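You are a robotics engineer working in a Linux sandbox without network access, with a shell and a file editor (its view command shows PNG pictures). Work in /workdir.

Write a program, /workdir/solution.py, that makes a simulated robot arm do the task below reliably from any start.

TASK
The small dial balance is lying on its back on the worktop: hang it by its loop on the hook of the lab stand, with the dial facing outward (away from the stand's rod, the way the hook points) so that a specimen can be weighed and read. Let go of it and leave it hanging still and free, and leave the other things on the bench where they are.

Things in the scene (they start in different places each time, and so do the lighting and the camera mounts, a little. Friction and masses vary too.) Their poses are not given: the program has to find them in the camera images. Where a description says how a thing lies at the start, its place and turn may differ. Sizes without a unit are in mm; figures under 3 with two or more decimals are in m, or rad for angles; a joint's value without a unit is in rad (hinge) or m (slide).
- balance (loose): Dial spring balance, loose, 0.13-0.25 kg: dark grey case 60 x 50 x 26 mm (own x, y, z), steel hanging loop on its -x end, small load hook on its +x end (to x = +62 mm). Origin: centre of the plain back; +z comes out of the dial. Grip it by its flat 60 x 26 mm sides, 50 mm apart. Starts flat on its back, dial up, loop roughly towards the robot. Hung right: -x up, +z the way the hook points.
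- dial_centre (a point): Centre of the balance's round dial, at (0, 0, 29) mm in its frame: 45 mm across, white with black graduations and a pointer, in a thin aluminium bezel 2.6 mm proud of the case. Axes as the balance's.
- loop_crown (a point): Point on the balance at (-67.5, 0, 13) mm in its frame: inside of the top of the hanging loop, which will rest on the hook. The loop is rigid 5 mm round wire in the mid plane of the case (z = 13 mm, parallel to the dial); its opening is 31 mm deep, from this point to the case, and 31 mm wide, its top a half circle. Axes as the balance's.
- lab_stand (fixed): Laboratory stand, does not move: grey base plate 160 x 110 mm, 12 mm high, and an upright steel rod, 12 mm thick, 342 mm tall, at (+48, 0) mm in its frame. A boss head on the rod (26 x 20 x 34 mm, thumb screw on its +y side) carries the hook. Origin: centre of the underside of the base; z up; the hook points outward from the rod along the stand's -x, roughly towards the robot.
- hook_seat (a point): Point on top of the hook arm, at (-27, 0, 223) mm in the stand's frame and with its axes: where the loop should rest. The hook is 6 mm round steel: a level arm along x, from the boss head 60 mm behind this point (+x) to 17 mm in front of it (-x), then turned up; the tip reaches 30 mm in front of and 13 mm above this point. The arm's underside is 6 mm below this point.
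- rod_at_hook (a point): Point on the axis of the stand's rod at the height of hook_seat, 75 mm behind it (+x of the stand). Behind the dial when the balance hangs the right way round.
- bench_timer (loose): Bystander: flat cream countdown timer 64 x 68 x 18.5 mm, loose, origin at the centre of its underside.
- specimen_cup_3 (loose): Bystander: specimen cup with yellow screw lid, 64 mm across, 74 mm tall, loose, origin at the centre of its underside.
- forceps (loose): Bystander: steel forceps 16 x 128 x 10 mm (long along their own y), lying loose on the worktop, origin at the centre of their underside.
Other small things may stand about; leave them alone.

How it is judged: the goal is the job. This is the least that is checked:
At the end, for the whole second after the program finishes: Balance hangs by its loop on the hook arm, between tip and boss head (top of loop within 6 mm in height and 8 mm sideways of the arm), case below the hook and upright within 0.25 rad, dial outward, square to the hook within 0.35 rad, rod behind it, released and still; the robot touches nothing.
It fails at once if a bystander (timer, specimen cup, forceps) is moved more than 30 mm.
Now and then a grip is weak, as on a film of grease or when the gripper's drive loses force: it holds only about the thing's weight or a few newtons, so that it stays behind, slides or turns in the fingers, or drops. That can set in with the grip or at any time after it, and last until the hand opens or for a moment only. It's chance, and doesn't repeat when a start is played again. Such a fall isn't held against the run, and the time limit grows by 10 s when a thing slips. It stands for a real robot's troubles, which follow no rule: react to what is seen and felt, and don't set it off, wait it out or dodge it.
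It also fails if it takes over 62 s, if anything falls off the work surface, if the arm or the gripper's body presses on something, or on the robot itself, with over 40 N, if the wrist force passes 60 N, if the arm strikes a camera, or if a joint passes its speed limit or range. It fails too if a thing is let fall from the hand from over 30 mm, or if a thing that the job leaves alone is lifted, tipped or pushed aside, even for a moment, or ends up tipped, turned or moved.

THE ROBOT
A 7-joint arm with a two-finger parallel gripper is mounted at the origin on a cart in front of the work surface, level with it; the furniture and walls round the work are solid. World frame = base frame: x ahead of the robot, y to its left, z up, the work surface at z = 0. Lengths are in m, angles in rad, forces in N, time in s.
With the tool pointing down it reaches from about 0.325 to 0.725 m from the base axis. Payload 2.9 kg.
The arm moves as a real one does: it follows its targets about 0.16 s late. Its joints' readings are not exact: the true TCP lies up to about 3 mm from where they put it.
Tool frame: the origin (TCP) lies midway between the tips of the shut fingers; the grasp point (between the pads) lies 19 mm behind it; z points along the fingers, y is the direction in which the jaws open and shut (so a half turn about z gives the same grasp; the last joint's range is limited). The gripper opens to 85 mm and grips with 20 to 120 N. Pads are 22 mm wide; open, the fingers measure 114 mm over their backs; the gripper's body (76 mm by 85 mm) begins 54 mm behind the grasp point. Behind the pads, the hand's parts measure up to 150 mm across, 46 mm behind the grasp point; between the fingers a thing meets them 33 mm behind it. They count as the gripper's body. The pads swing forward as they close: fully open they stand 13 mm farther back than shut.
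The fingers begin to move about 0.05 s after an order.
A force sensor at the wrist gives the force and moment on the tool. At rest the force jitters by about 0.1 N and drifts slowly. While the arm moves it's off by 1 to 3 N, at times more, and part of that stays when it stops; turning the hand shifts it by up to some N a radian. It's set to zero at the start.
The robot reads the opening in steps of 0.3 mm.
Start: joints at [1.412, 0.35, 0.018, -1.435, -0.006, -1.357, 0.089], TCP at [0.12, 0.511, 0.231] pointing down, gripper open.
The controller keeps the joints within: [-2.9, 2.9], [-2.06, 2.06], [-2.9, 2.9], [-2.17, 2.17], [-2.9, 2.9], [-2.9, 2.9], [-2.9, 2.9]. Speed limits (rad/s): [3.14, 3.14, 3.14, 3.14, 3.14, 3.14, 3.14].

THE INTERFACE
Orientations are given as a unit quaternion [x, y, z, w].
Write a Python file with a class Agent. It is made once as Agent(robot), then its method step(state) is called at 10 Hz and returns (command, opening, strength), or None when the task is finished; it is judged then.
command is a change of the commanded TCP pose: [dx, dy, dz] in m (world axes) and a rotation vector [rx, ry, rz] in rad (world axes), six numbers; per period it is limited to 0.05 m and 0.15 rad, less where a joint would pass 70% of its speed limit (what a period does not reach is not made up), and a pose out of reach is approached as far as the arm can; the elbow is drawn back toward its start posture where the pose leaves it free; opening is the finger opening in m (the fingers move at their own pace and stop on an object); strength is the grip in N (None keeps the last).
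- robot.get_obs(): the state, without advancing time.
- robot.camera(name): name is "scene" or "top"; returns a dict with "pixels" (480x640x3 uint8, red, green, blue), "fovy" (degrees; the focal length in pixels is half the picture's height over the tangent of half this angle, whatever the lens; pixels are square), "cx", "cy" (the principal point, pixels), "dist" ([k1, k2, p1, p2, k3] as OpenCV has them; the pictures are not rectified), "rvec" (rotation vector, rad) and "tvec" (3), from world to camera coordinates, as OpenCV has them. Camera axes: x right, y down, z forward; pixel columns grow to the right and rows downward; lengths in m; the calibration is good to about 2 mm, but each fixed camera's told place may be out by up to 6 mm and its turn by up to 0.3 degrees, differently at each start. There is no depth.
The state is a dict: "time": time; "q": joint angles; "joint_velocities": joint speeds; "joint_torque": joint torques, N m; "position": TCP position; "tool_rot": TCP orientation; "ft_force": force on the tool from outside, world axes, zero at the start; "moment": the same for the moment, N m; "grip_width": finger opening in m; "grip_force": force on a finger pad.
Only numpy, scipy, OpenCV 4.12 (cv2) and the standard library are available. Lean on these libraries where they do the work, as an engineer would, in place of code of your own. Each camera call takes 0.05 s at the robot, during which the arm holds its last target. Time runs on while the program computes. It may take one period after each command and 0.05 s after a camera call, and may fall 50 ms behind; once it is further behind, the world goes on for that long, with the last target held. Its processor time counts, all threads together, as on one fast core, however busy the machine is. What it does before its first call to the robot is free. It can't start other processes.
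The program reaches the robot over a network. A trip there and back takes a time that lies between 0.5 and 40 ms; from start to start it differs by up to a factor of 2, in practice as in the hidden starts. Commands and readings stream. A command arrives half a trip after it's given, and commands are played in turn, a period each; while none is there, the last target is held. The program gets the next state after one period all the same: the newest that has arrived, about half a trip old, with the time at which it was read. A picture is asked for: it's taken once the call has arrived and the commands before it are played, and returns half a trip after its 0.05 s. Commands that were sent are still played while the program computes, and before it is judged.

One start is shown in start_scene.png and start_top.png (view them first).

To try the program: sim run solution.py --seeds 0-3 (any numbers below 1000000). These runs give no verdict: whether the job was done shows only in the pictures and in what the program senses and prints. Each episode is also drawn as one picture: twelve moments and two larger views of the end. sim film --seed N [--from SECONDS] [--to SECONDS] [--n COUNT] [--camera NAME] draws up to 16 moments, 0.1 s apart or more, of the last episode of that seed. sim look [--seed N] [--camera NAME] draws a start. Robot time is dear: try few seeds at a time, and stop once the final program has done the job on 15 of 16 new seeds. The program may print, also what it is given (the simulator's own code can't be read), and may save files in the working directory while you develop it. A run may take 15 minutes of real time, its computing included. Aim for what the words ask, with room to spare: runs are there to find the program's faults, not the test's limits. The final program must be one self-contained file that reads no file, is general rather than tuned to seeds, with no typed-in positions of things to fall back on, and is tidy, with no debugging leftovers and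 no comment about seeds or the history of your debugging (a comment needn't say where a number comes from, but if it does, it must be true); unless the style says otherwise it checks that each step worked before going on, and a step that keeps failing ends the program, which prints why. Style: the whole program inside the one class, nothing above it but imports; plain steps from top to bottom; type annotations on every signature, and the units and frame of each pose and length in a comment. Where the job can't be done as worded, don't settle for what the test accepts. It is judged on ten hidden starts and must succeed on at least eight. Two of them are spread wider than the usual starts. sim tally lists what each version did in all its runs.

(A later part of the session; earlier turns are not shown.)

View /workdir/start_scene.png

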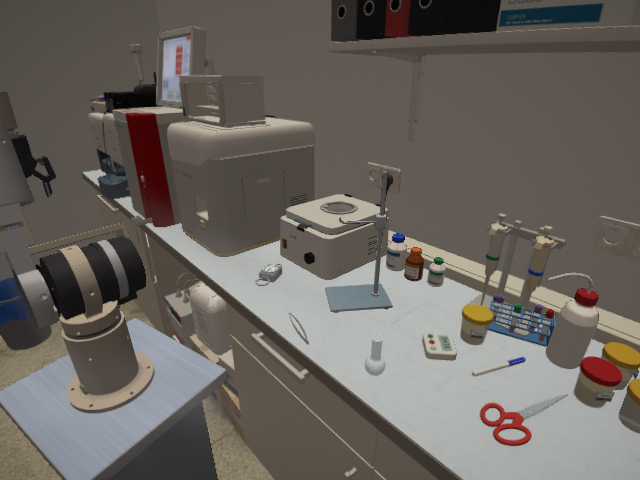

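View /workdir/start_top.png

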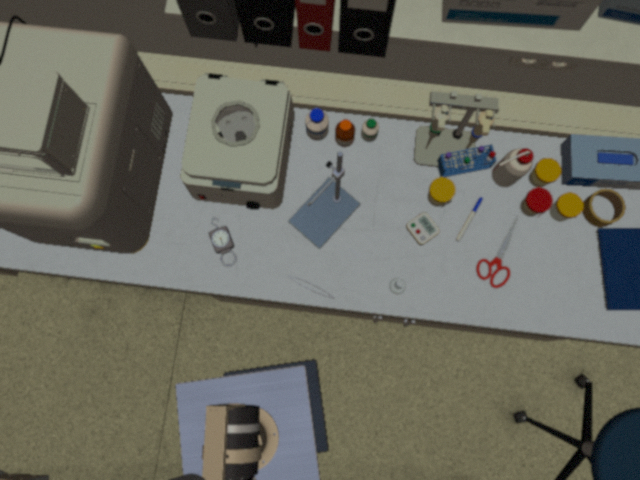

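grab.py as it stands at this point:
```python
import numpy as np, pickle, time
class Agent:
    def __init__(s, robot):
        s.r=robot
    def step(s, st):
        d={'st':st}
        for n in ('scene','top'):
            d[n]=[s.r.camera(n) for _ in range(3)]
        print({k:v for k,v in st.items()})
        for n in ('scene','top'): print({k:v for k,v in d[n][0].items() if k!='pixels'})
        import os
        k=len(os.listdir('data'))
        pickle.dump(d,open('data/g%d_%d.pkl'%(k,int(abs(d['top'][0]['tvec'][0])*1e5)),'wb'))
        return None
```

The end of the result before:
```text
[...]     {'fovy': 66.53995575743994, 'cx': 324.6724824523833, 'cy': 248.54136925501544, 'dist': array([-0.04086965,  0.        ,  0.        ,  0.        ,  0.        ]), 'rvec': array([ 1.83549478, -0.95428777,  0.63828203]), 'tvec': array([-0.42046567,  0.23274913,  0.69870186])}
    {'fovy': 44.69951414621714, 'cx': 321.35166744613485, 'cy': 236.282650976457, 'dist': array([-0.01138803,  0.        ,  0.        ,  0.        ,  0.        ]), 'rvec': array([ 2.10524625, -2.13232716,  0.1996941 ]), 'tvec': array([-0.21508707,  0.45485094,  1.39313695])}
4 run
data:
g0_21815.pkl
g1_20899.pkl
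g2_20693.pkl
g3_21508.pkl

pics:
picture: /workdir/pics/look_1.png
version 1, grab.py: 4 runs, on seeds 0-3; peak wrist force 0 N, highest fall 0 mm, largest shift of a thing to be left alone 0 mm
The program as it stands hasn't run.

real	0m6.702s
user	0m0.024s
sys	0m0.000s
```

```bash
cd /workdir; cat > v.py <<'E'
import pickle,glob,cv2,numpy as np
fs=sorted(glob.glob('data/g*.pkl'))
rows=[]
for f in fs:
    d=pickle.load(open(f,'rb'))
    for n in('scene','top'):
        c=d[n][0];R=cv2.Rodrigues(c['rvec'])[0];print(f,n,-R.T@c['tvec'], np.std(d[n][0]['pixels'].astype(float)-d[n][1]['pixels']))
    a=d['scene'][0]['pixels'][140:380,200:500];b=d['top'][0]['pixels'][100:340,160:460]
    rows.append(np.hstack([cv2.resize(x,None,fx=3,fy=3,interpolation=cv2.INTER_CUBIC) for x in(a,b)]))
cv2.imwrite('a.png',np.vstack(rows[:2])[...,::-1]);cv2.imwrite('b.png',np.vstack(rows[2:])[...,::-1])
E
python3 v.py
```

View /workdir/a.png

View /workdir/b.png

View /workdir/pics/look_1.png

```text
data/g0_21815.pkl scene [-0.20147777 -0.63025346  0.50728532] 0.6524059647527637
data/g0_21815.pkl top [ 0.17650671 -0.21692841  1.42938909] 2.813036152739566
data/g1_20899.pkl scene [-0.22231382 -0.64893827  0.51320834] 0.6449673797997594
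data/g1_20899.pkl top [ 0.16277864 -0.22445297  1.45825806] 2.7980547337003965
data/g2_20693.pkl scene [-0.21764887 -0.6486383   0.50461617] 0.6171430685459228
data/g2_20693.pkl top [ 0.17673048 -0.20623781  1.43387284] 2.74739801663275
data/g3_21508.pkl scene [-0.21276084 -0.63726214  0.51747234] 0.6775532904075467
data/g3_21508.pkl top [ 0.17802895 -0.2248791   1.45317496] 2.789612595708334
```

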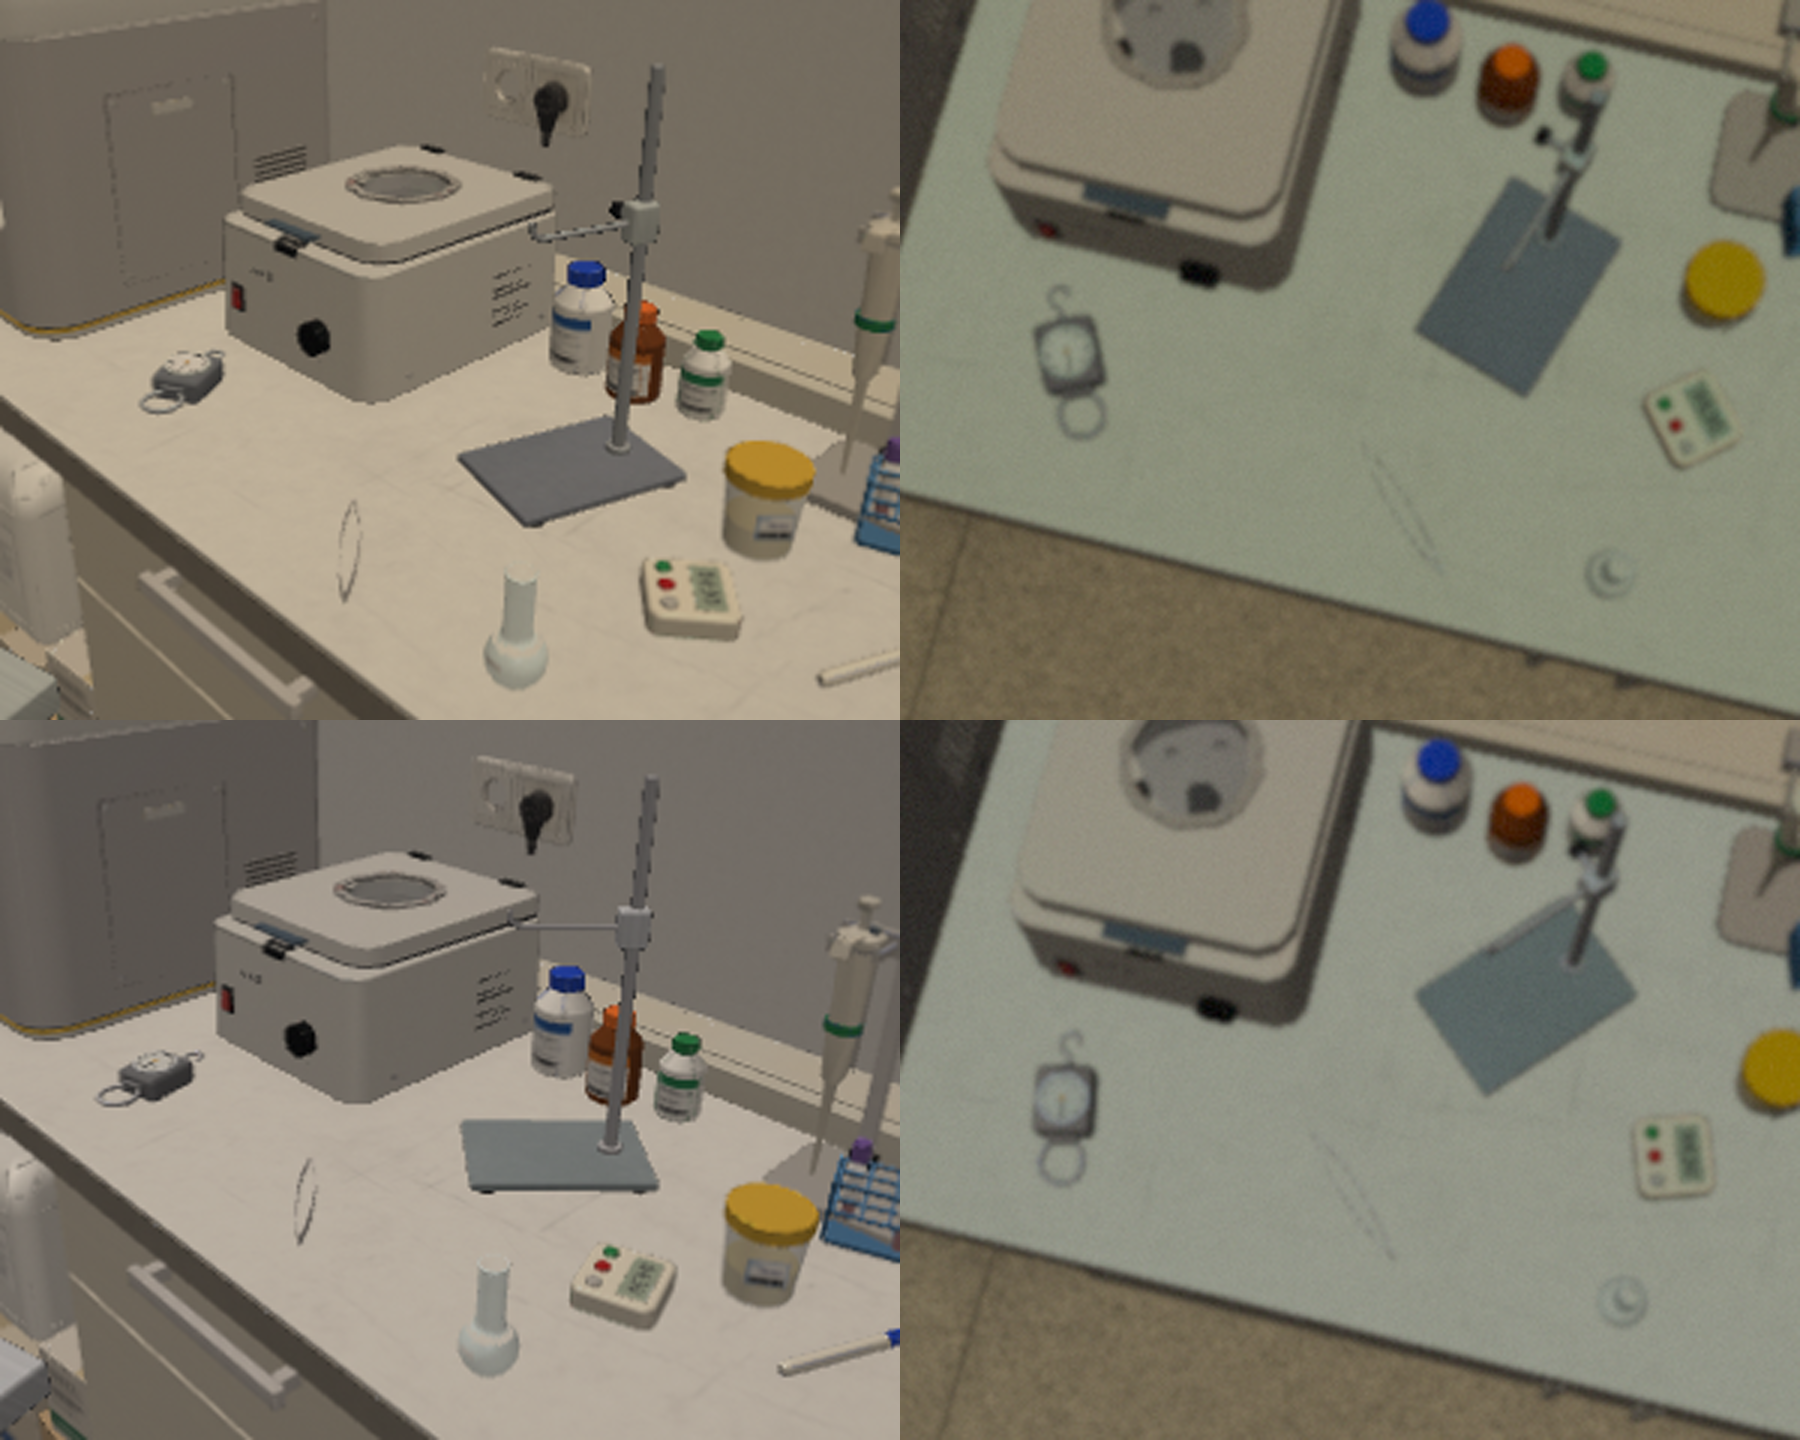

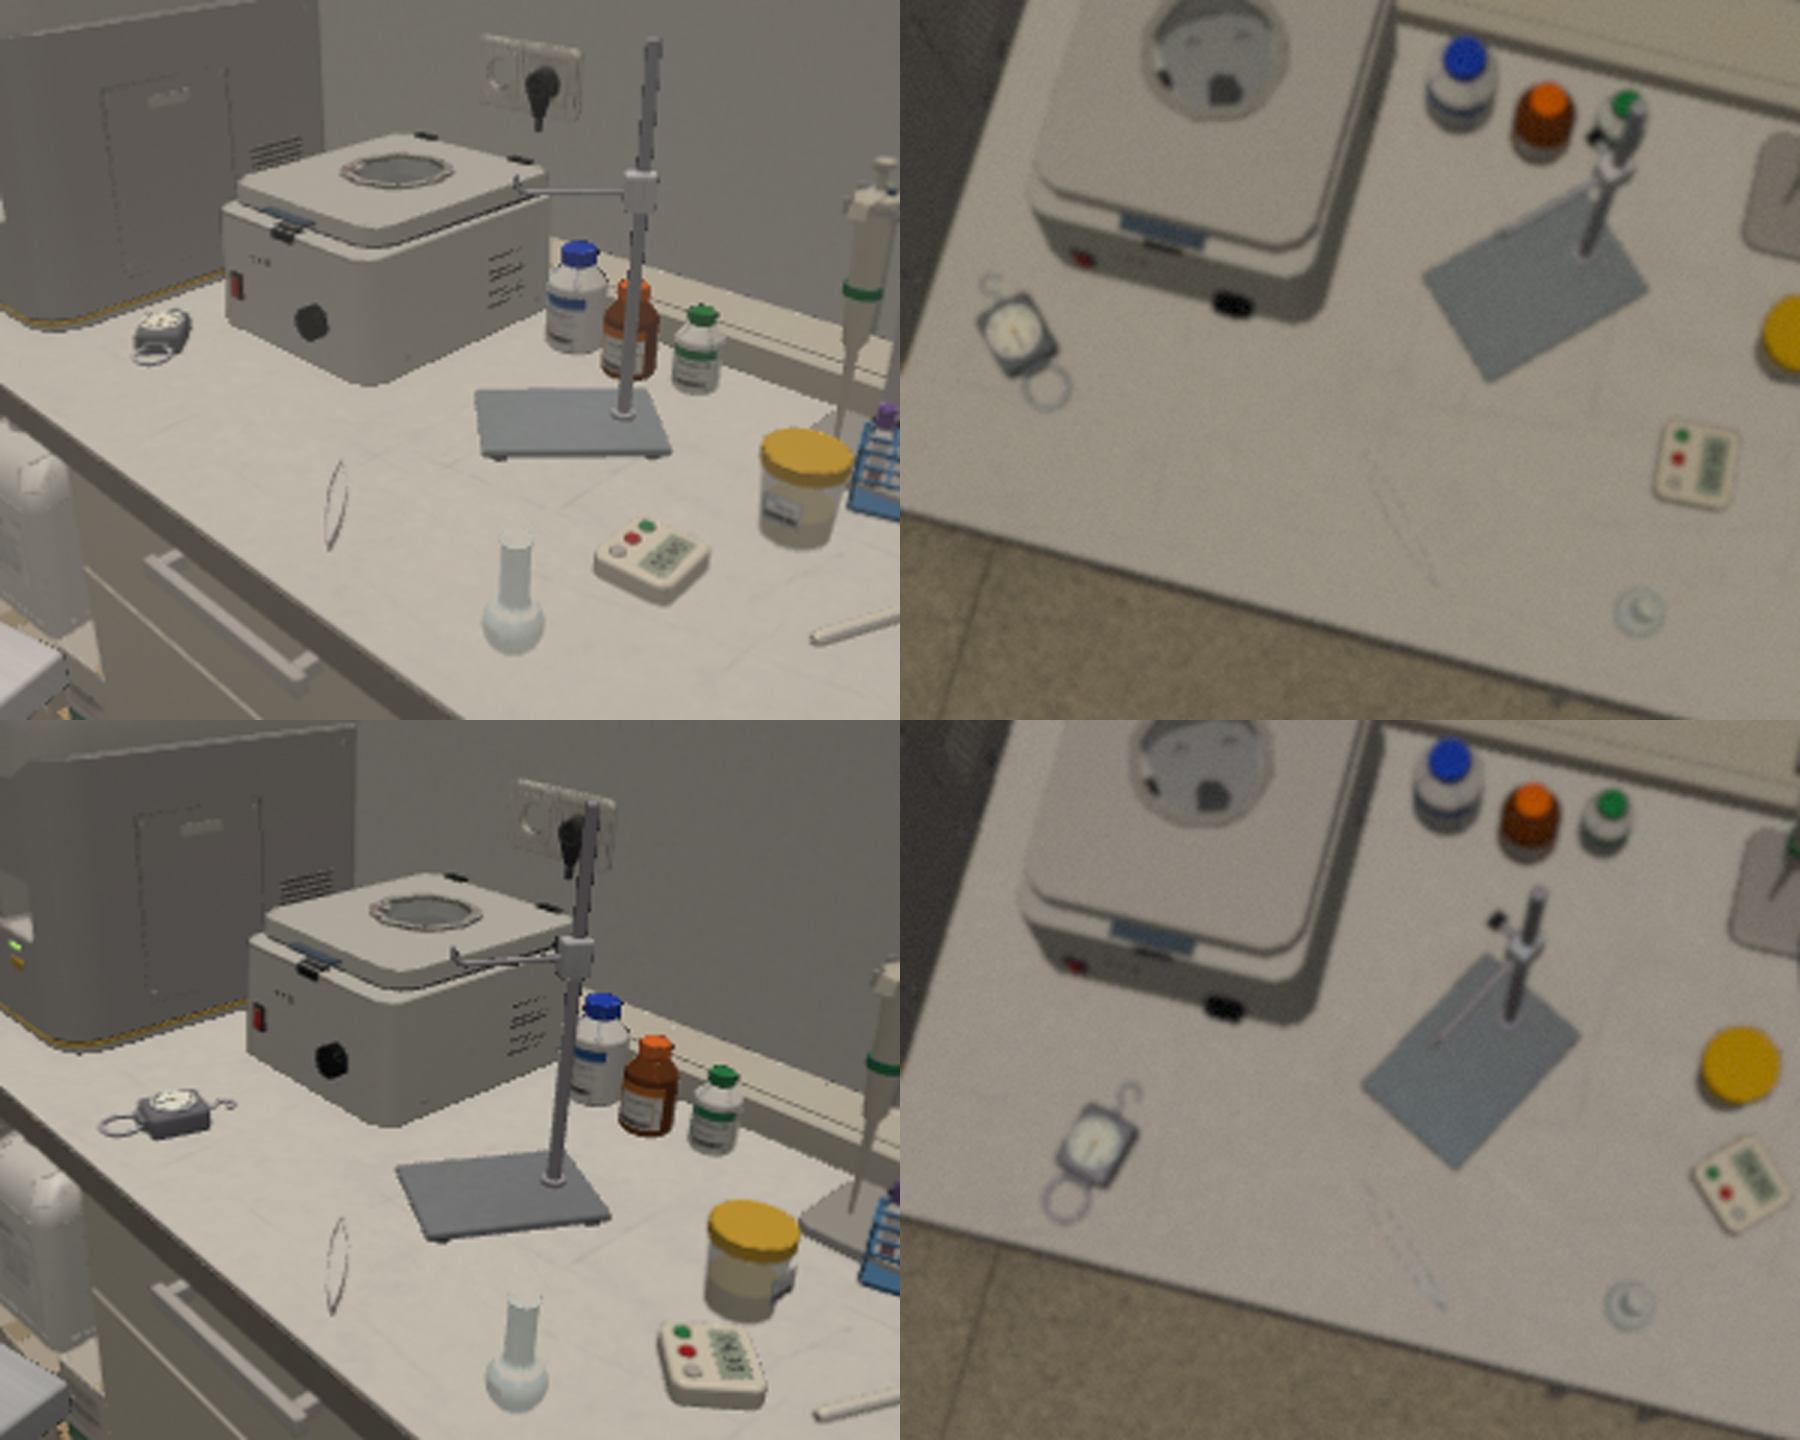

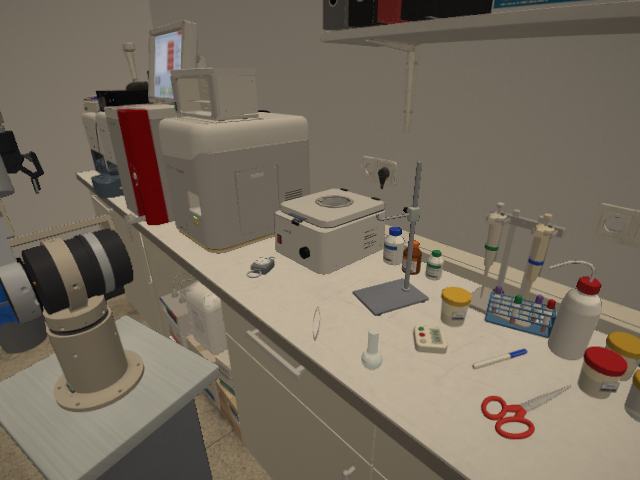

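```bash
cd /workdir; cat > v.py <<'E'
import pickle,glob,cv2,numpy as np
fs=sorted(glob.glob('data/g*.pkl'))
def ortho(c,z,res=0.001):
    xs=np.arange(0.85,0.2,-res);ys=np.arange(0.5,-0.4,-res)
    X,Y=np.meshgrid(xs,ys,indexing='ij');P=np.stack([X,Y,0*X+z],-1).reshape(-1,3)
    f=240/np.tan(np.radians(c['fovy']/2));K=np.array([[f,0,c['cx']],[0,f,c['cy']],[0,0,1]])
    uv=cv2.projectPoints(P,c['rvec'],c['tvec'],K,c['dist'])[0].reshape(*X.shape,2).astype('f')
    im=cv2.remap(c['pixels'],uv,None,cv2.INTER_CUBIC)
    for x in np.arange(.2,.85,.1): cv2.line(im,(0,int((.85-x)/res)),(900,int((.85-x)/res)),(255,0,0));cv2.putText(im,'%.1f'%x,(0,int((.85-x)/res)),0,.5,(255,255,0))
    for y in np.arange(-.4,.5,.1): cv2.line(im,(int((.5-y)/res),0),(int((.5-y)/res),900),(255,0,0));cv2.putText(im,'%.1f'%y,(int((.5-y)/res),20),0,.5,(255,255,0))
    return im
rows=[]
for f in fs[1:3]:
    d=pickle.load(open(f,'rb'))
    rows.append(np.hstack([ortho(d[n][0],0.012) for n in('scene','top')]))
cv2.imwrite('a.png',np.vstack(rows)[...,::-1])
E
python3 v.py
cat > kin.py <<'E'
import numpy as np, pickle
from scipy.spatial.transform import Rotation as Ro
class Agent:
    def __init__(s, robot):
        s.r=robot; s.log=[]; s.g=s.run()
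    def step(s, st):
        s.st=st; s.log.append(st)
        return next(s.g,None)
    def run(s):
        def mv(d,r,n):
            for i in range(n): yield (np.r_[d,r]/n,0.085,None)
        pics=[]
        yield from mv([0,0,.12],[0,0,0],6)
        yield from mv([.25,-.25,0],[0,0,-.3],16)
        yield from mv([.05,-.1,0],[0,-.7,0],10)
        yield from mv([0,0,0],[.5,0,0],6)
        yield from mv([0,0,0],[-.5,0,0],6)
        yield from mv([0,0,-.05],[0,-.7,0],10)
        yield from mv([0,0,0],[0,0,-.5],6)
        yield from mv([0,0,0],[0,0,0],6)
        pics.append((s.st,s.r.camera('scene'),s.r.camera('top')))
        print(s.st)
        pickle.dump((s.log,pics),open('data/kin.pkl','wb'))
E
sim run kin.py --seeds 0
```

View /workdir/a.png

```text
seed 0: ran (8.04 s)
  peaks (forces smoothed over 0.04 s; joint_speed as a share of its limit): {'wrist_N': 2.96, 'joint_speed': 0.7}
  printed:
    {'time': 6.5917, 'q': array([ 2.88219237, -0.33000428, -1.34247612, -1.90142263, -1.26421437,
           -1.93462175,  1.09123271]), 'joint_velocities': array([-0.01688778,  0.16293372, -0.09909551,  0.01037817,  0.08706818,
            0.16260631, -0.03325647]), 'joint_torque': array([-2.23411367, 20.27012906,  0.76751411, 15.60843708, -0.54179937,
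            0.141561  , -0.11297008]), 'position': array([0.42096384, 0.15151923, 0.41775846]), 'tool_rot': array([0.8289634 , 0.20168141, 0.3843832 , 0.35269512]), 'ft_force': array([0.04054904, 0.00171827, 0.06231869]), 'moment': array([ 0.26601537,  0.50034191, -0.01449757]), 'grip_force': 0.0, 'grip_width': 0.084942}
seed 0 drawn, picture: /workdir/pics/film_5_0.png
1 run
```

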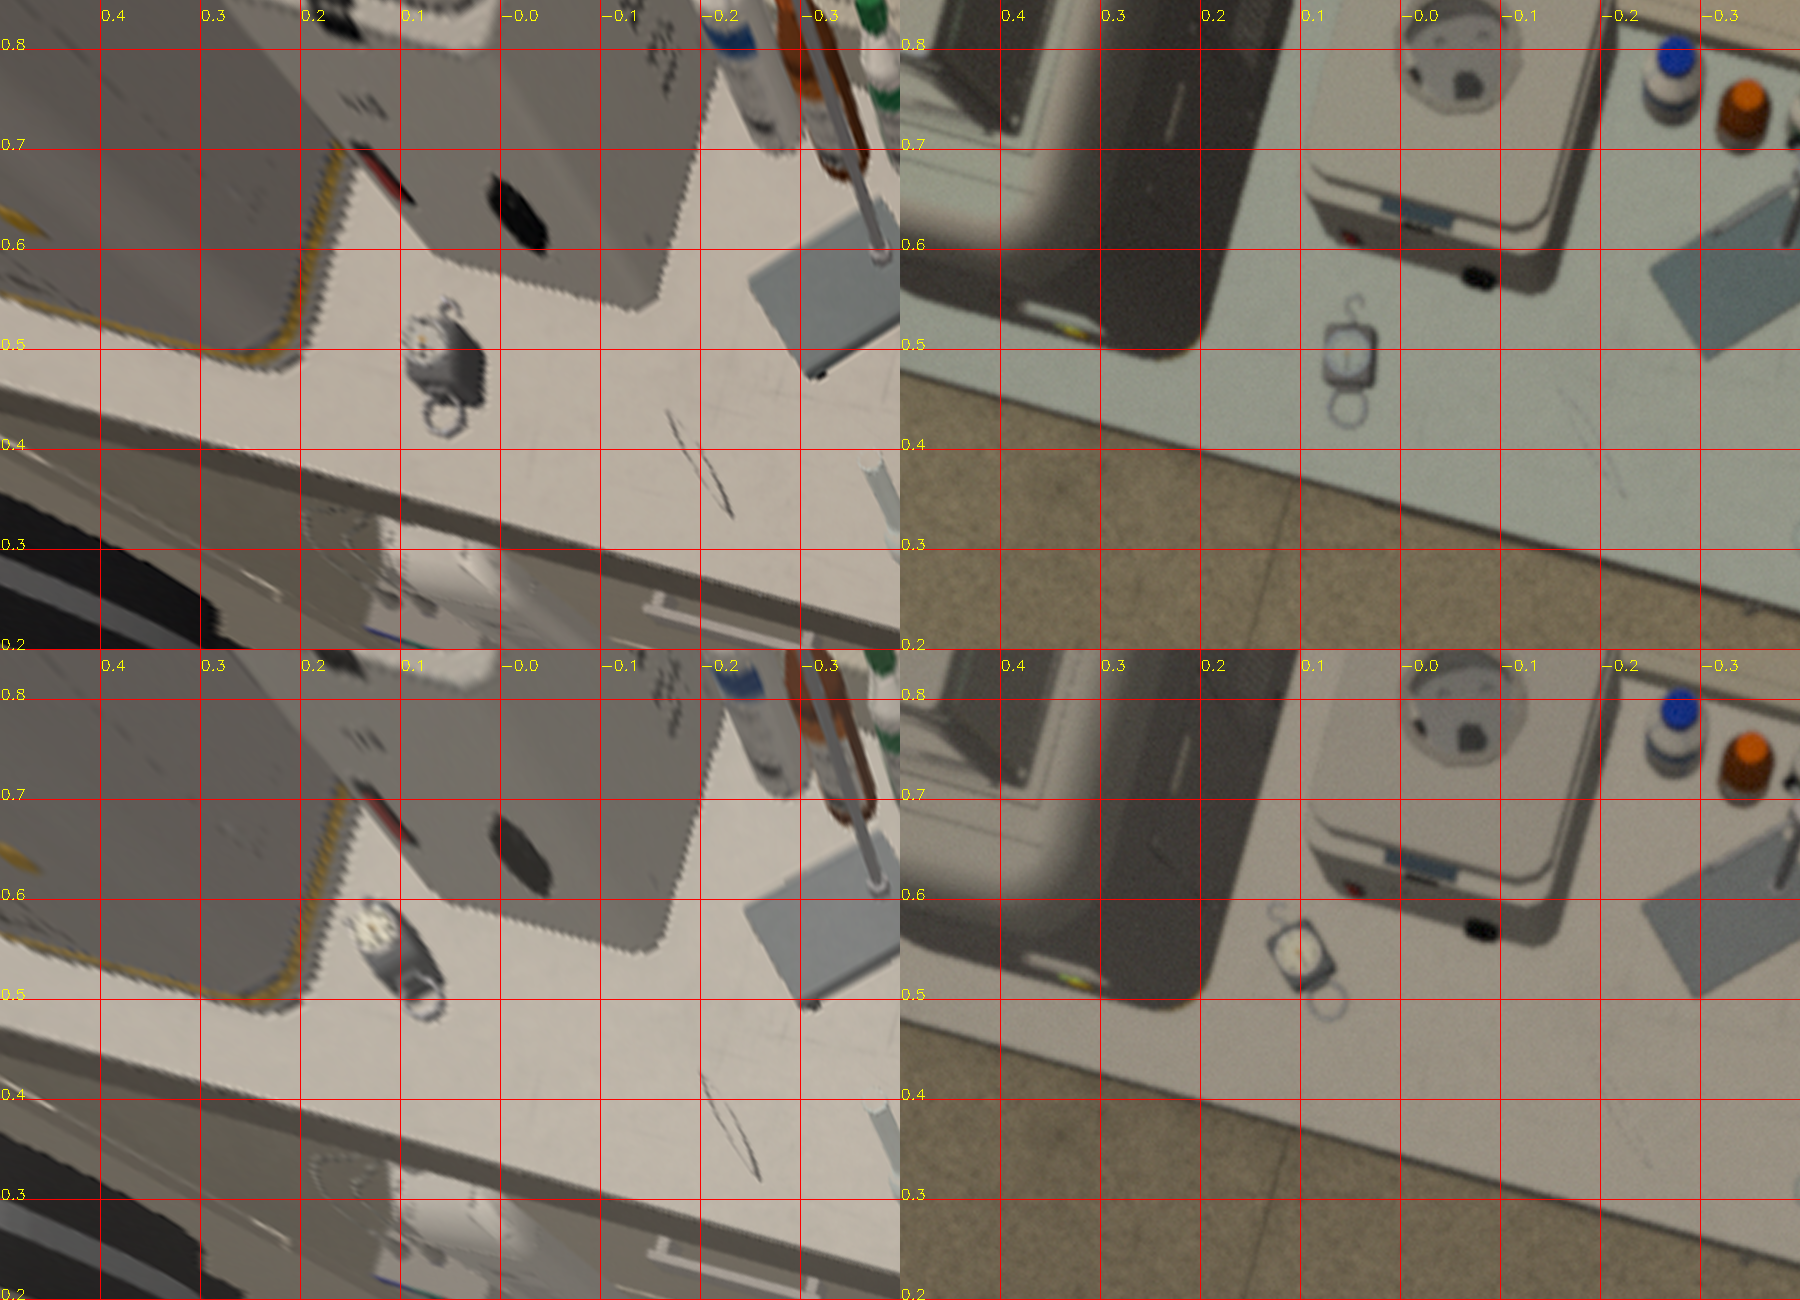

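View /workdir/pics/film_5_0.png

```bash
cd /workdir; cat > fitk.py <<'E'
import pickle,numpy as np
from scipy.spatial.transform import Rotation as Ro
from scipy.optimize import least_squares
np.set_printoptions(precision=4,suppress=True,linewidth=200)
log,pics=pickle.load(open('data/kin.pkl','rb'))
Q=np.array([s['q'] for s in log]);P=np.array([s['position'] for s in log]);R=Ro.from_quat([s['tool_rot'] for s in log])
for s in log[::3]: print(round(s['time'],2),s['q'],s['position'],s['ft_force'])
import itertools
best=[]
for sg in itertools.product([1,-1],repeat=6):
    ax=np.array([[0,0,1],[0,1,0],[0,0,1],[0,1,0],[0,0,1],[0,1,0],[0,0,1]])*np.r_[1,sg][:,None]
    r=Ro.identity(len(Q));rs=[]
    for i in range(7): r=r*Ro.from_rotvec(Q[:,i:i+1]*ax[i]);rs.append(r)
    d=r.inv()*R;e=(d.mean().inv()*d).magnitude().max()
    best.append((e,sg,d.mean().as_rotvec(),rs))
best.sort(key=lambda x:x[0])
for b in best[:3]:
    rs=b[3];A=np.concatenate([np.tile(np.eye(3),(len(Q),1,1))[:,:,2:]]+[r.as_matrix()[:,:,[0,1] if i%2==0 and i<6 else [0,2] if i<6 else [0,1]] for i,r in enumerate(rs)],2).reshape(-1,15)
    x=np.linalg.lstsq(A,P.ravel(),rcond=1e-4)[0]
    print(b[:3],x[0],x[1:].reshape(-1,2),np.abs(A@x-P.ravel()).max())
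E
python3 fitk.py
```

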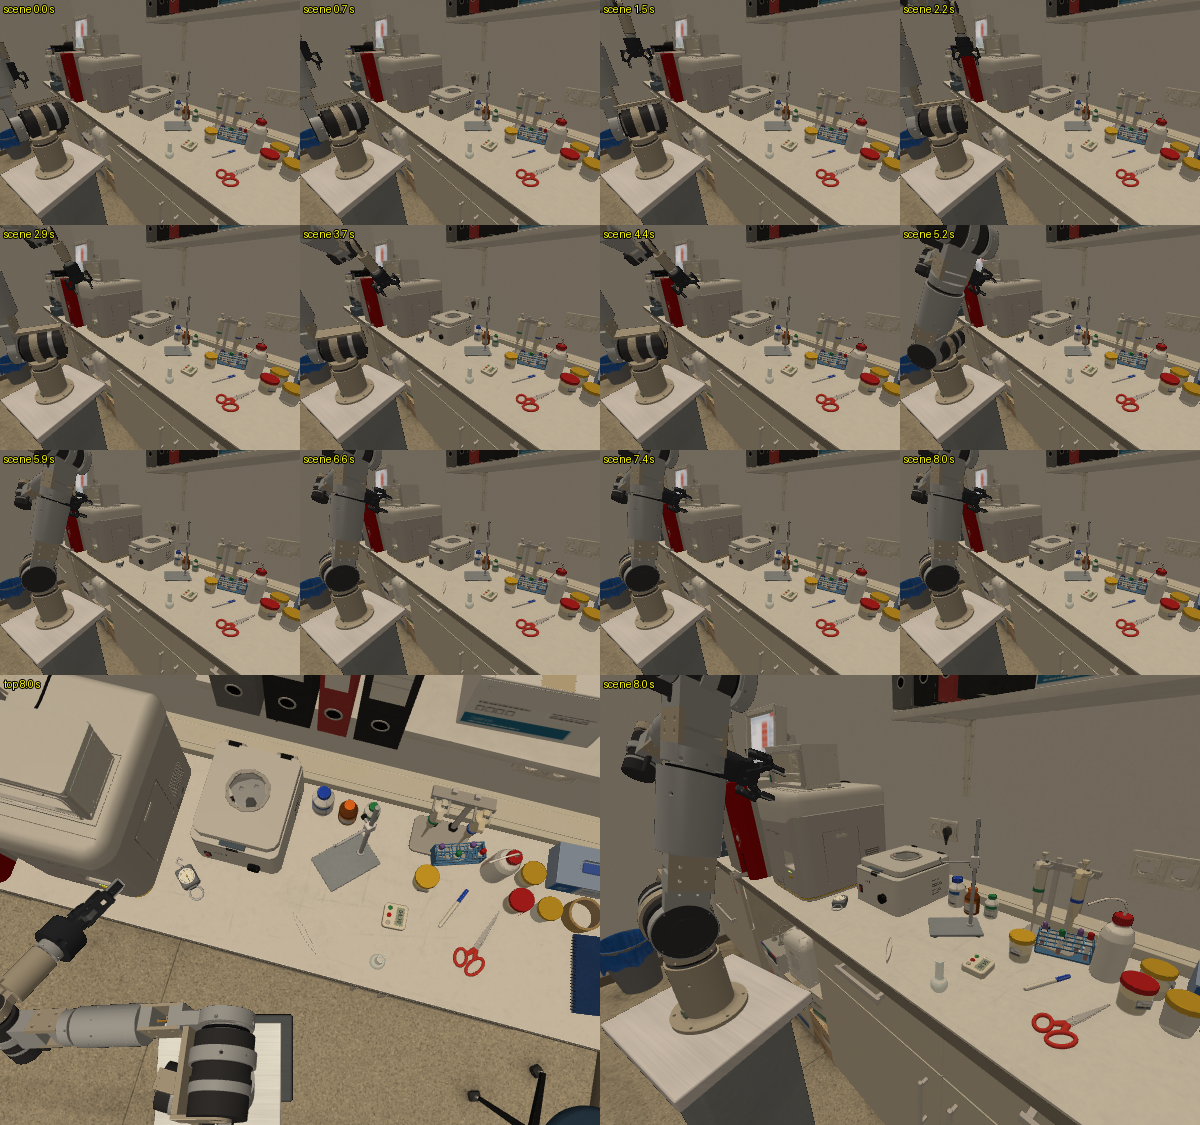

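```text
0.0 [ 1.4088  0.3498  0.0223 -1.4347 -0.0062 -1.356   0.0906] [0.1191 0.5119 0.231 ] [0. 0. 0.]
0.29 [ 1.4072  0.3376  0.0246 -1.3772 -0.0082 -1.4251  0.0905] [0.1198 0.5122 0.2592] [ 0.2168 -0.3365 -0.4797]
0.59 [ 1.3964  0.3248  0.0417 -1.2419 -0.0134 -1.5723  0.0944] [0.1195 0.5126 0.3177] [-0.9325  0.3254 -0.825 ]
0.89 [ 1.3616  0.2901  0.0297 -1.1986 -0.0132 -1.644   0.0674] [0.1402 0.4927 0.3526] [-0.3433 -0.2586 -0.2626]
1.19 [ 1.2831  0.2314 -0.0259 -1.2767  0.0044 -1.6335 -0.002 ] [0.1878 0.4439 0.3522] [ 0.1492  0.139  -0.2156]
1.49 [ 1.1982  0.1902 -0.0801 -1.3306  0.0146 -1.6213 -0.0837] [0.2345 0.3971 0.3516] [ 0.2281  0.5451 -0.04  ]
1.79 [ 1.1013  0.1703 -0.1309 -1.3565  0.0219 -1.6162 -0.1751] [0.2813 0.3502 0.3516] [-0.7115  0.4286 -0.4522]
2.09 [ 0.9911  0.1686 -0.1755 -1.3594  0.03   -1.6152 -0.2739] [0.327  0.3021 0.352 ] [ 0.05    0.345  -0.2295]
2.39 [ 0.8972  0.1632 -0.2171 -1.3741  0.0097 -1.5753 -0.3449] [0.3722 0.2534 0.3513] [ 1.1783 -1.8292 -0.3478]
2.69 [ 0.9484  0.0359 -0.2159 -1.5468 -0.1455 -1.3928 -0.2905] [0.3851 0.2271 0.3508] [-0.595   0.4766 -0.1936]
2.99 [ 0.978  -0.1053 -0.2091 -1.7539 -0.3499 -1.1946 -0.1712] [0.4031 0.1893 0.3505] [-0.0106 -0.8906  0.1857]
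3.29 [ 0.9612 -0.2331 -0.1723 -1.9663 -0.5767 -1.0029 -0.0135] [0.4174 0.1599 0.3497] [ 0.0146 -0.2619 -0.4465]
3.59 [ 0.9631 -0.3261 -0.2367 -2.0507 -0.5492 -0.8239  0.0124] [0.4204 0.1559 0.3508] [-0.1389  0.3574  0.0632]
3.89 [ 0.9915 -0.4046 -0.3512 -2.0946 -0.4116 -0.6608 -0.0335] [0.4198 0.1538 0.3526] [-0.6548 -2.4503  0.9273]
4.19 [ 0.9111 -0.3668 -0.2487 -2.0824 -0.4507 -0.7301 -0.0356] [0.4186 0.1538 0.3488] [ 0.3037 -0.4436  0.2347]
4.49 [ 0.8713 -0.2912 -0.1195 -2.0521 -0.5943 -0.8863  0.0117] [0.4195 0.1549 0.3465] [-0.4902  0.3056 -1.6648]
4.79 [ 1.1544 -0.3151 -0.259  -2.1428 -0.8922 -0.942   0.2837] [0.4148 0.1514 0.3452] [-0.0124  0.1192 -0.8858]
5.09 [ 1.7898 -0.4958 -0.5549 -2.1627 -1.154  -1.2991  0.5164] [0.3981 0.1382 0.3686] [-0.4478 -0.3482 -0.2191]
5.39 [ 2.3766 -0.6974 -0.7441 -2.1686 -1.4305 -1.7404  0.683 ] [0.4119 0.1534 0.3865] [-0.0548 -0.2853 -0.0925]
5.69 [ 2.6034 -0.6114 -0.9413 -2.1183 -1.4942 -1.8577  0.8344] [0.4251 0.1699 0.3927] [0.1298 0.2882 0.5318]
5.99 [ 2.8171 -0.3587 -1.2761 -1.9818 -1.3127 -1.8423  0.9958] [0.4255 0.1671 0.3952] [ 0.652   1.7797 -0.6055]
6.29 [ 2.887  -0.3791 -1.3147 -1.9104 -1.2911 -1.9708  1.094 ] [0.4232 0.1521 0.4124] [ 0.2055 -0.5104 -0.1067]
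6.59 [ 2.8822 -0.33   -1.3425 -1.9014 -1.2642 -1.9346  1.0912] [0.421  0.1515 0.4178] [0.0405 0.0017 0.0623]
(np.float64(1.2005429567758573e-15), (1, 1, -1, 1, -1, 1), array([-0.    ,  0.    ,  3.1416])) 0.22782000000000105 [[-0.      0.0656]
 [-0.      0.4239]
 [ 0.     -0.057 ]
 [ 0.      0.3853]
 [-0.     -0.0526]
 [ 0.      0.3128]
 [-0.      0.    ]] 1.0547118733938987e-15
(np.float64(0.73275762213729), (-1, 1, 1, -1, -1, -1), array([-2.9771, -0.2036,  0.3262])) 0.5540756100034895 [[ 0.2578  0.1669]
 [-0.3716 -0.3523]
 [ 0.2818 -0.4138]
 [ 0.1462 -0.383 ]
 [ 0.1955  0.2968]
 [-0.1482 -0.1906]
 [-0.0113 -0.0989]] 0.13348626684750894
(np.float64(0.9778666476350923), (1, 1, 1, -1, -1, -1), array([-3.0753, -0.531 ,  0.0564])) 0.1028908773512869 [[-0.1442  0.0726]
 [ 0.2464  0.3568]
 [ 1.0286  0.033 ]
 [ 0.2353  0.8181]
 [-0.3622 -0.1468]
 [ 0.1026 -0.0349]
 [ 0.0186 -0.0076]] 0.03187974261785553
```

```bash
cd /workdir; rm data/g*.pkl; cat > grab.py <<'E'
import numpy as np, pickle, os
class Agent:
    def __init__(s, robot):
        s.r=robot
    def step(s, st):
        d={'st':st,'scene':[s.r.camera('scene')],'top':[s.r.camera('top') for _ in range(3)]}
        k=int(abs(d['top'][0]['tvec'][0])*1e6)
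        print(k)
        pickle.dump(d,open('data/g%d.pkl'%k,'wb'))
        return None
E
sim run grab.py --seeds 0-23 > grab.txt; python3 - <<'E'
import re,os
for s,k in re.findall(r'seed (\d+): ran.*?printed:\s+(\d+)',open('grab.txt').read(),re.S): os.rename(f'data/g{k}.pkl',f'data/s{int(s):03d}.pkl')
E
cat > v.py <<'E'
import pickle,glob,cv2,numpy as np
fs=sorted(glob.glob('data/s*.pkl'))
def ortho(c,z,res=0.002):
    xs=np.arange(0.75,0.25,-res);ys=np.arange(0.3,-0.6,-res)
    X,Y=np.meshgrid(xs,ys,indexing='ij');P=np.stack([X,Y,0*X+z],-1).reshape(-1,3)
    f=240/np.tan(np.radians(c['fovy']/2));K=np.array([[f,0,c['cx']],[0,f,c['cy']],[0,0,1]])
    uv=cv2.projectPoints(P,c['rvec'],c['tvec'],K,c['dist'])[0].reshape(*X.shape,2).astype('f')
    return cv2.remap(c['pixels'],uv,None,cv2.INTER_CUBIC)
ims=[ortho(pickle.load(open(f,'rb'))['top'][0],.012) for f in fs]
cv2.imwrite('a.png',np.vstack([np.hstack(ims[i:i+4]) for i in range(0,24,4)])[...,::-1])
E
python3 v.py
```

View /workdir/a.png

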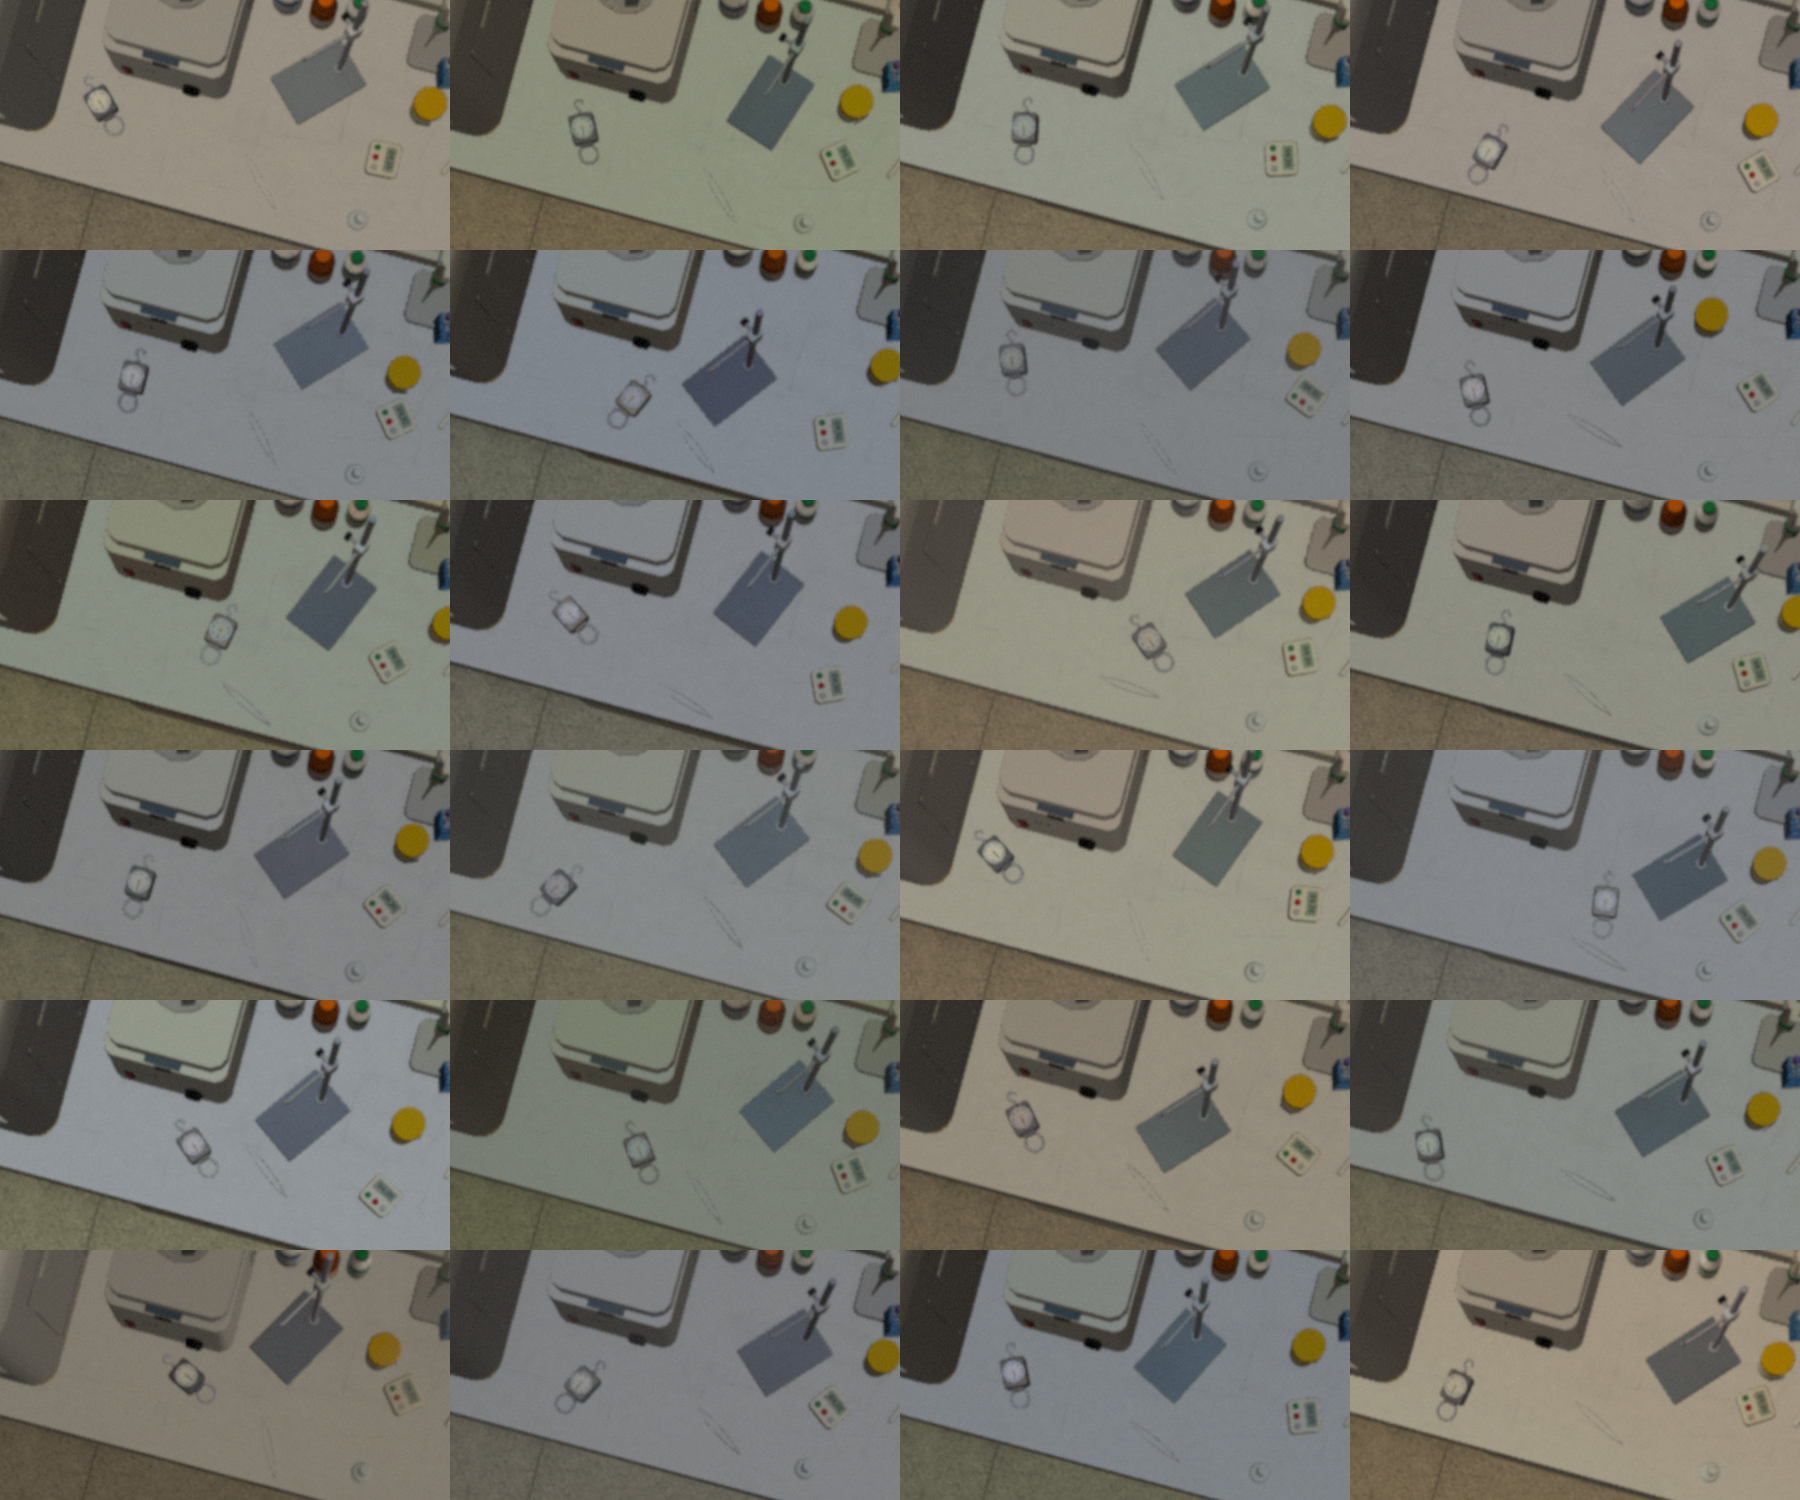

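```bash
cd /workdir; cat > km.py <<'E'
import pickle,numpy as np,cv2
from scipy.spatial.transform import Rotation as Ro
from scipy.optimize import minimize
np.set_printoptions(precision=3,suppress=True,linewidth=200)
AX=np.array([[0,0,1],[0,1,0],[0,0,1],[0,-1,0],[0,0,1],[0,-1,0],[0,0,1.]])
OF=np.array([[0,.0656,0],[0,0,.4239],[0,-.057,0],[0,0,.3853],[0,-.0526,0],[0,0,.3128],[0,0,0]])
Q0=np.array([1.412,0.35,0.018,-1.435,-0.006,-1.357,0.089]);LIM=np.array([2.9,2.06,2.9,2.17,2.9,2.9,2.9])
def fk(q):
    R=np.eye(3);p=np.array([0,0,.22782]);ps=[];zs=[]
    for i in range(7):
        ps.append(p);zs.append(R@AX[i]);R=R@cv2.Rodrigues(AX[i]*q[i])[0];p=p+R@OF[i]
    zs=np.array(zs);J=np.vstack([np.cross(zs,p-np.array(ps)).T,zs.T])
    return p,R@np.diag([-1,-1,1]),J,ps
def ik(q,p,R,k=.1,n=3):
    for i in range(n):
        pp,RR,J,_=fk(q);e=np.r_[p-pp,cv2.Rodrigues(R@RR.T)[0].ravel()];Jp=np.linalg.pinv(J)
        q=q+Jp@e+k*(np.eye(7)-Jp@J)@(Q0-q)
    return q
def tool(yaw,pitch,flip):
    z=np.array([np.cos(yaw)*np.cos(pitch),np.sin(yaw)*np.cos(pitch),-np.sin(pitch)]);y=np.array([-np.sin(yaw),np.cos(yaw),0])*flip
    return np.stack([np.cross(y,z),y,z],1)
def go(q,p,R,n=25,k=.1):
    p0,R0,_,_=fk(q);rv=Ro.from_matrix(R@R0.T).as_rotvec()
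    for t in np.r_[np.linspace(0,1,n),[1]*5]: q=ik(q,p0+t*(p-p0),Ro.from_rotvec(rv*t).as_matrix()@R0,k)
    return q
if __name__=='__main__':
    log,_=pickle.load(open('data/kin.pkl','rb'))
    for i in range(0,48,4):
        q=log[i]['q'];J=fk(q)[2];n=np.linalg.svd(J)[2][-1];n*=np.sign(n[0])
        print(i,n,'pull %.3f'%(n@(Q0-q)),'moved %.4f'%(n@(log[i+1]['q']-q)))
    qm=go(Q0,np.array([.45,0,.25]),tool(0,1.57,-1));print(qm)
    for s in [(.49,-.26,-50),(.54,-.26,-40),(.56,-.33,-50),(.55,-.34,-32),(.5,-.41,-60),(.52,-.26,-60)]:
        h=np.array([np.cos(np.radians(s[2])),np.sin(np.radians(s[2])),0])
        for back in (.04,.075):
          out=[]
          for th in (0,15,25,35,45,55,65):
            R=tool(np.radians(s[2]),np.radians(th),-1);G=np.array([s[0],s[1],.146])-back*h
            q=go(qm,G+.019*R[:,2],R);out.append(q[3])
            if th==35:qq=q
          print(s,back,np.array(out),qq)
    for b in [(.44,-.2,0),(.45,.02,-30),(.46,.14,10),(.46,-.08,20),(.46,-.06,-40),(.5,.05,0),(.46,-.08,50),(.46,-.08,-70),(.46,-.08,80),(.46,-.08,-100)]:
        out=[]
        for a in (0,10,20,30,40,50):
            R=tool(np.radians(b[2]),np.radians(90-a),-1);q=go(qm,np.array([b[0],b[1],.02])+.019*R[:,2],R);out.append(q[3])
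        print(b,np.array(out),q)
E
python3 km.py
```

```text
0 [ 0.545  0.132 -0.743  0.151  0.258 -0.013 -0.209] pull 0.005 moved 0.0004
4 [ 0.544  0.132 -0.753  0.151  0.243 -0.012 -0.194] pull 0.000 moved -0.0001
8 [ 0.537  0.131 -0.766  0.152  0.229 -0.01  -0.178] pull 0.002 moved -0.0008
12 [ 0.578  0.137 -0.758  0.14   0.178 -0.008 -0.147] pull 0.018 moved -0.0025
16 [ 0.603  0.14  -0.749  0.132  0.148 -0.006 -0.124] pull 0.042 moved -0.0047
20 [ 0.607  0.145 -0.747  0.128  0.147 -0.005 -0.12 ] pull 0.069 moved -0.0083
24 [ 0.606  0.15  -0.746  0.126  0.154 -0.002 -0.119] pull 0.103 moved -0.0154
28 [ 0.705  0.105 -0.694  0.1    0.012  0.002  0.011] pull 0.216 moved -0.0055
32 [ 0.75   0.052 -0.609  0.069 -0.165 -0.072  0.167] pull 0.235 moved -0.0022
36 [ 0.72  -0.005 -0.507  0.035 -0.331 -0.123  0.313] pull 0.122 moved 0.0011
40 [ 0.624 -0.065 -0.384 -0.009 -0.489 -0.087  0.46 ] pull 0.014 moved -0.0297
44 [ 0.724  0.02  -0.527  0.042 -0.312 -0.115  0.292] pull 0.251 moved 0.0003
[ 0.525  0.295 -0.539 -1.525  0.153 -1.363 -0.026]
(0.49, -0.26, -50) 0.04 [-2.485 -2.224 -2.193 -2.135 -2.059 -1.966 -1.851] [ 0.807  0.833 -1.078 -2.135  0.599  0.114  0.405]
(0.49, -0.26, -50) 0.075 [-2.547 -2.275 -2.249 -2.196 -2.123 -2.034 -1.928] [ 0.944  0.867 -1.137 -2.196  0.63   0.091  0.456]
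(0.54, -0.26, -40) 0.04 [-2.198 -2.23  -2.185 -2.105 -2.009 -1.898 -1.762] [ 0.577  0.647 -0.858 -2.105  0.471  0.238  0.229]
(0.54, -0.26, -40) 0.075 [-2.506 -2.301 -2.256 -2.177 -2.084 -1.979 -1.851] [ 0.711  0.648 -0.93  -2.177  0.518  0.247  0.244]
(0.56, -0.33, -50) 0.04 [-2.004 -2.027 -1.99  -1.926 -1.841 -1.734 -1.599] [ 0.483  0.821 -0.927 -1.926  0.507  0.101  0.343]
(0.56, -0.33, -50) 0.075 [-2.069 -2.095 -2.06  -1.998 -1.918 -1.816 -1.689] [ 0.595  0.824 -0.982 -1.998  0.541  0.108  0.363]
(0.55, -0.34, -32) 0.04 [-2.218 -2.251 -2.209 -2.134 -2.001 -1.807 -1.648] [-0.08   0.451 -0.412 -2.134 -0.046  0.363  0.246]
(0.55, -0.34, -32) 0.075 [-2.305 -2.342 -2.298 -2.218 -2.095 -1.901 -1.745] [ 0.     0.412 -0.475 -2.218 -0.026  0.398  0.242]
(0.5, -0.41, -60) 0.04 [-1.994 -2.019 -1.985 -1.923 -1.84  -1.733 -1.599] [ 0.356  0.848 -0.956 -1.923  0.518  0.082  0.374]
(0.5, -0.41, -60) 0.075 [-2.058 -2.085 -2.053 -1.994 -1.915 -1.814 -1.688] [ 0.469  0.853 -1.009 -1.994  0.55   0.085  0.397]
(0.52, -0.26, -60) 0.04 [-1.979 -2.004 -1.993 -1.956 -1.898 -1.821 -1.722] [ 0.841  1.095 -1.193 -1.956  0.549 -0.15   0.732]
(0.52, -0.26, -60) 0.075 [-2.024 -2.048 -2.038 -2.004 -1.95  -1.878 -1.787] [ 0.951  1.122 -1.227 -2.004  0.553 -0.185  0.789]
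(0.44, -0.2, 0) [-1.757 -1.886 -2.009 -2.069 -2.087 -2.166] [-0.011  0.992 -1.001 -2.166  2.145 -1.308 -2.339]
(0.45, 0.02, -30) [-1.824 -1.943 -2.045 -2.124 -2.183 -2.22 ] [ 1.294  1.038 -0.854 -2.22   0.823  0.196  0.543]
(0.46, 0.14, 10) [-1.772 -1.92  -2.065 -2.206 -2.327 -2.419] [ 0.864  0.652 -0.333 -2.419  0.279  0.712  0.216]
(0.46, -0.08, 20) [-1.821 -1.94  -2.049 -2.09  -2.106 -2.166] [ 0.108  0.9   -0.887 -2.166  2.017 -1.282 -2.471]
(0.46, -0.06, -40) [-1.779 -1.9   -2.006 -2.089 -2.15  -2.189] [ 1.095  1.048 -0.86  -2.189  0.8    0.182  0.55 ]
(0.5, 0.05, 0) [-1.7   -1.851 -2.001 -2.155 -2.282 -2.371] [ 0.644  0.667 -0.347 -2.371  0.212  0.684  0.235]
(0.46, -0.08, 50) [-1.847 -1.9   -1.93  -1.935 -1.928 -1.919] [-0.384  0.731 -0.347 -1.919  1.358 -1.147 -2.55 ]
(0.46, -0.08, -70) [-1.747 -1.815 -1.866 -1.898 -1.914 -1.915] [ 1.149  1.384 -1.098 -1.915  0.542 -0.459  1.294]
(0.46, -0.08, 80) [-1.873 -1.846 -1.806 -1.761 -1.712 -1.663] [-0.582  0.779  0.016 -1.663  0.826 -1.258 -2.462]
(0.46, -0.08, -100) [-1.726 -1.722 -1.707 -1.682 -1.65  -1.611] [ 0.934  1.336 -1.007 -1.611  0.259 -0.965  1.831]
```

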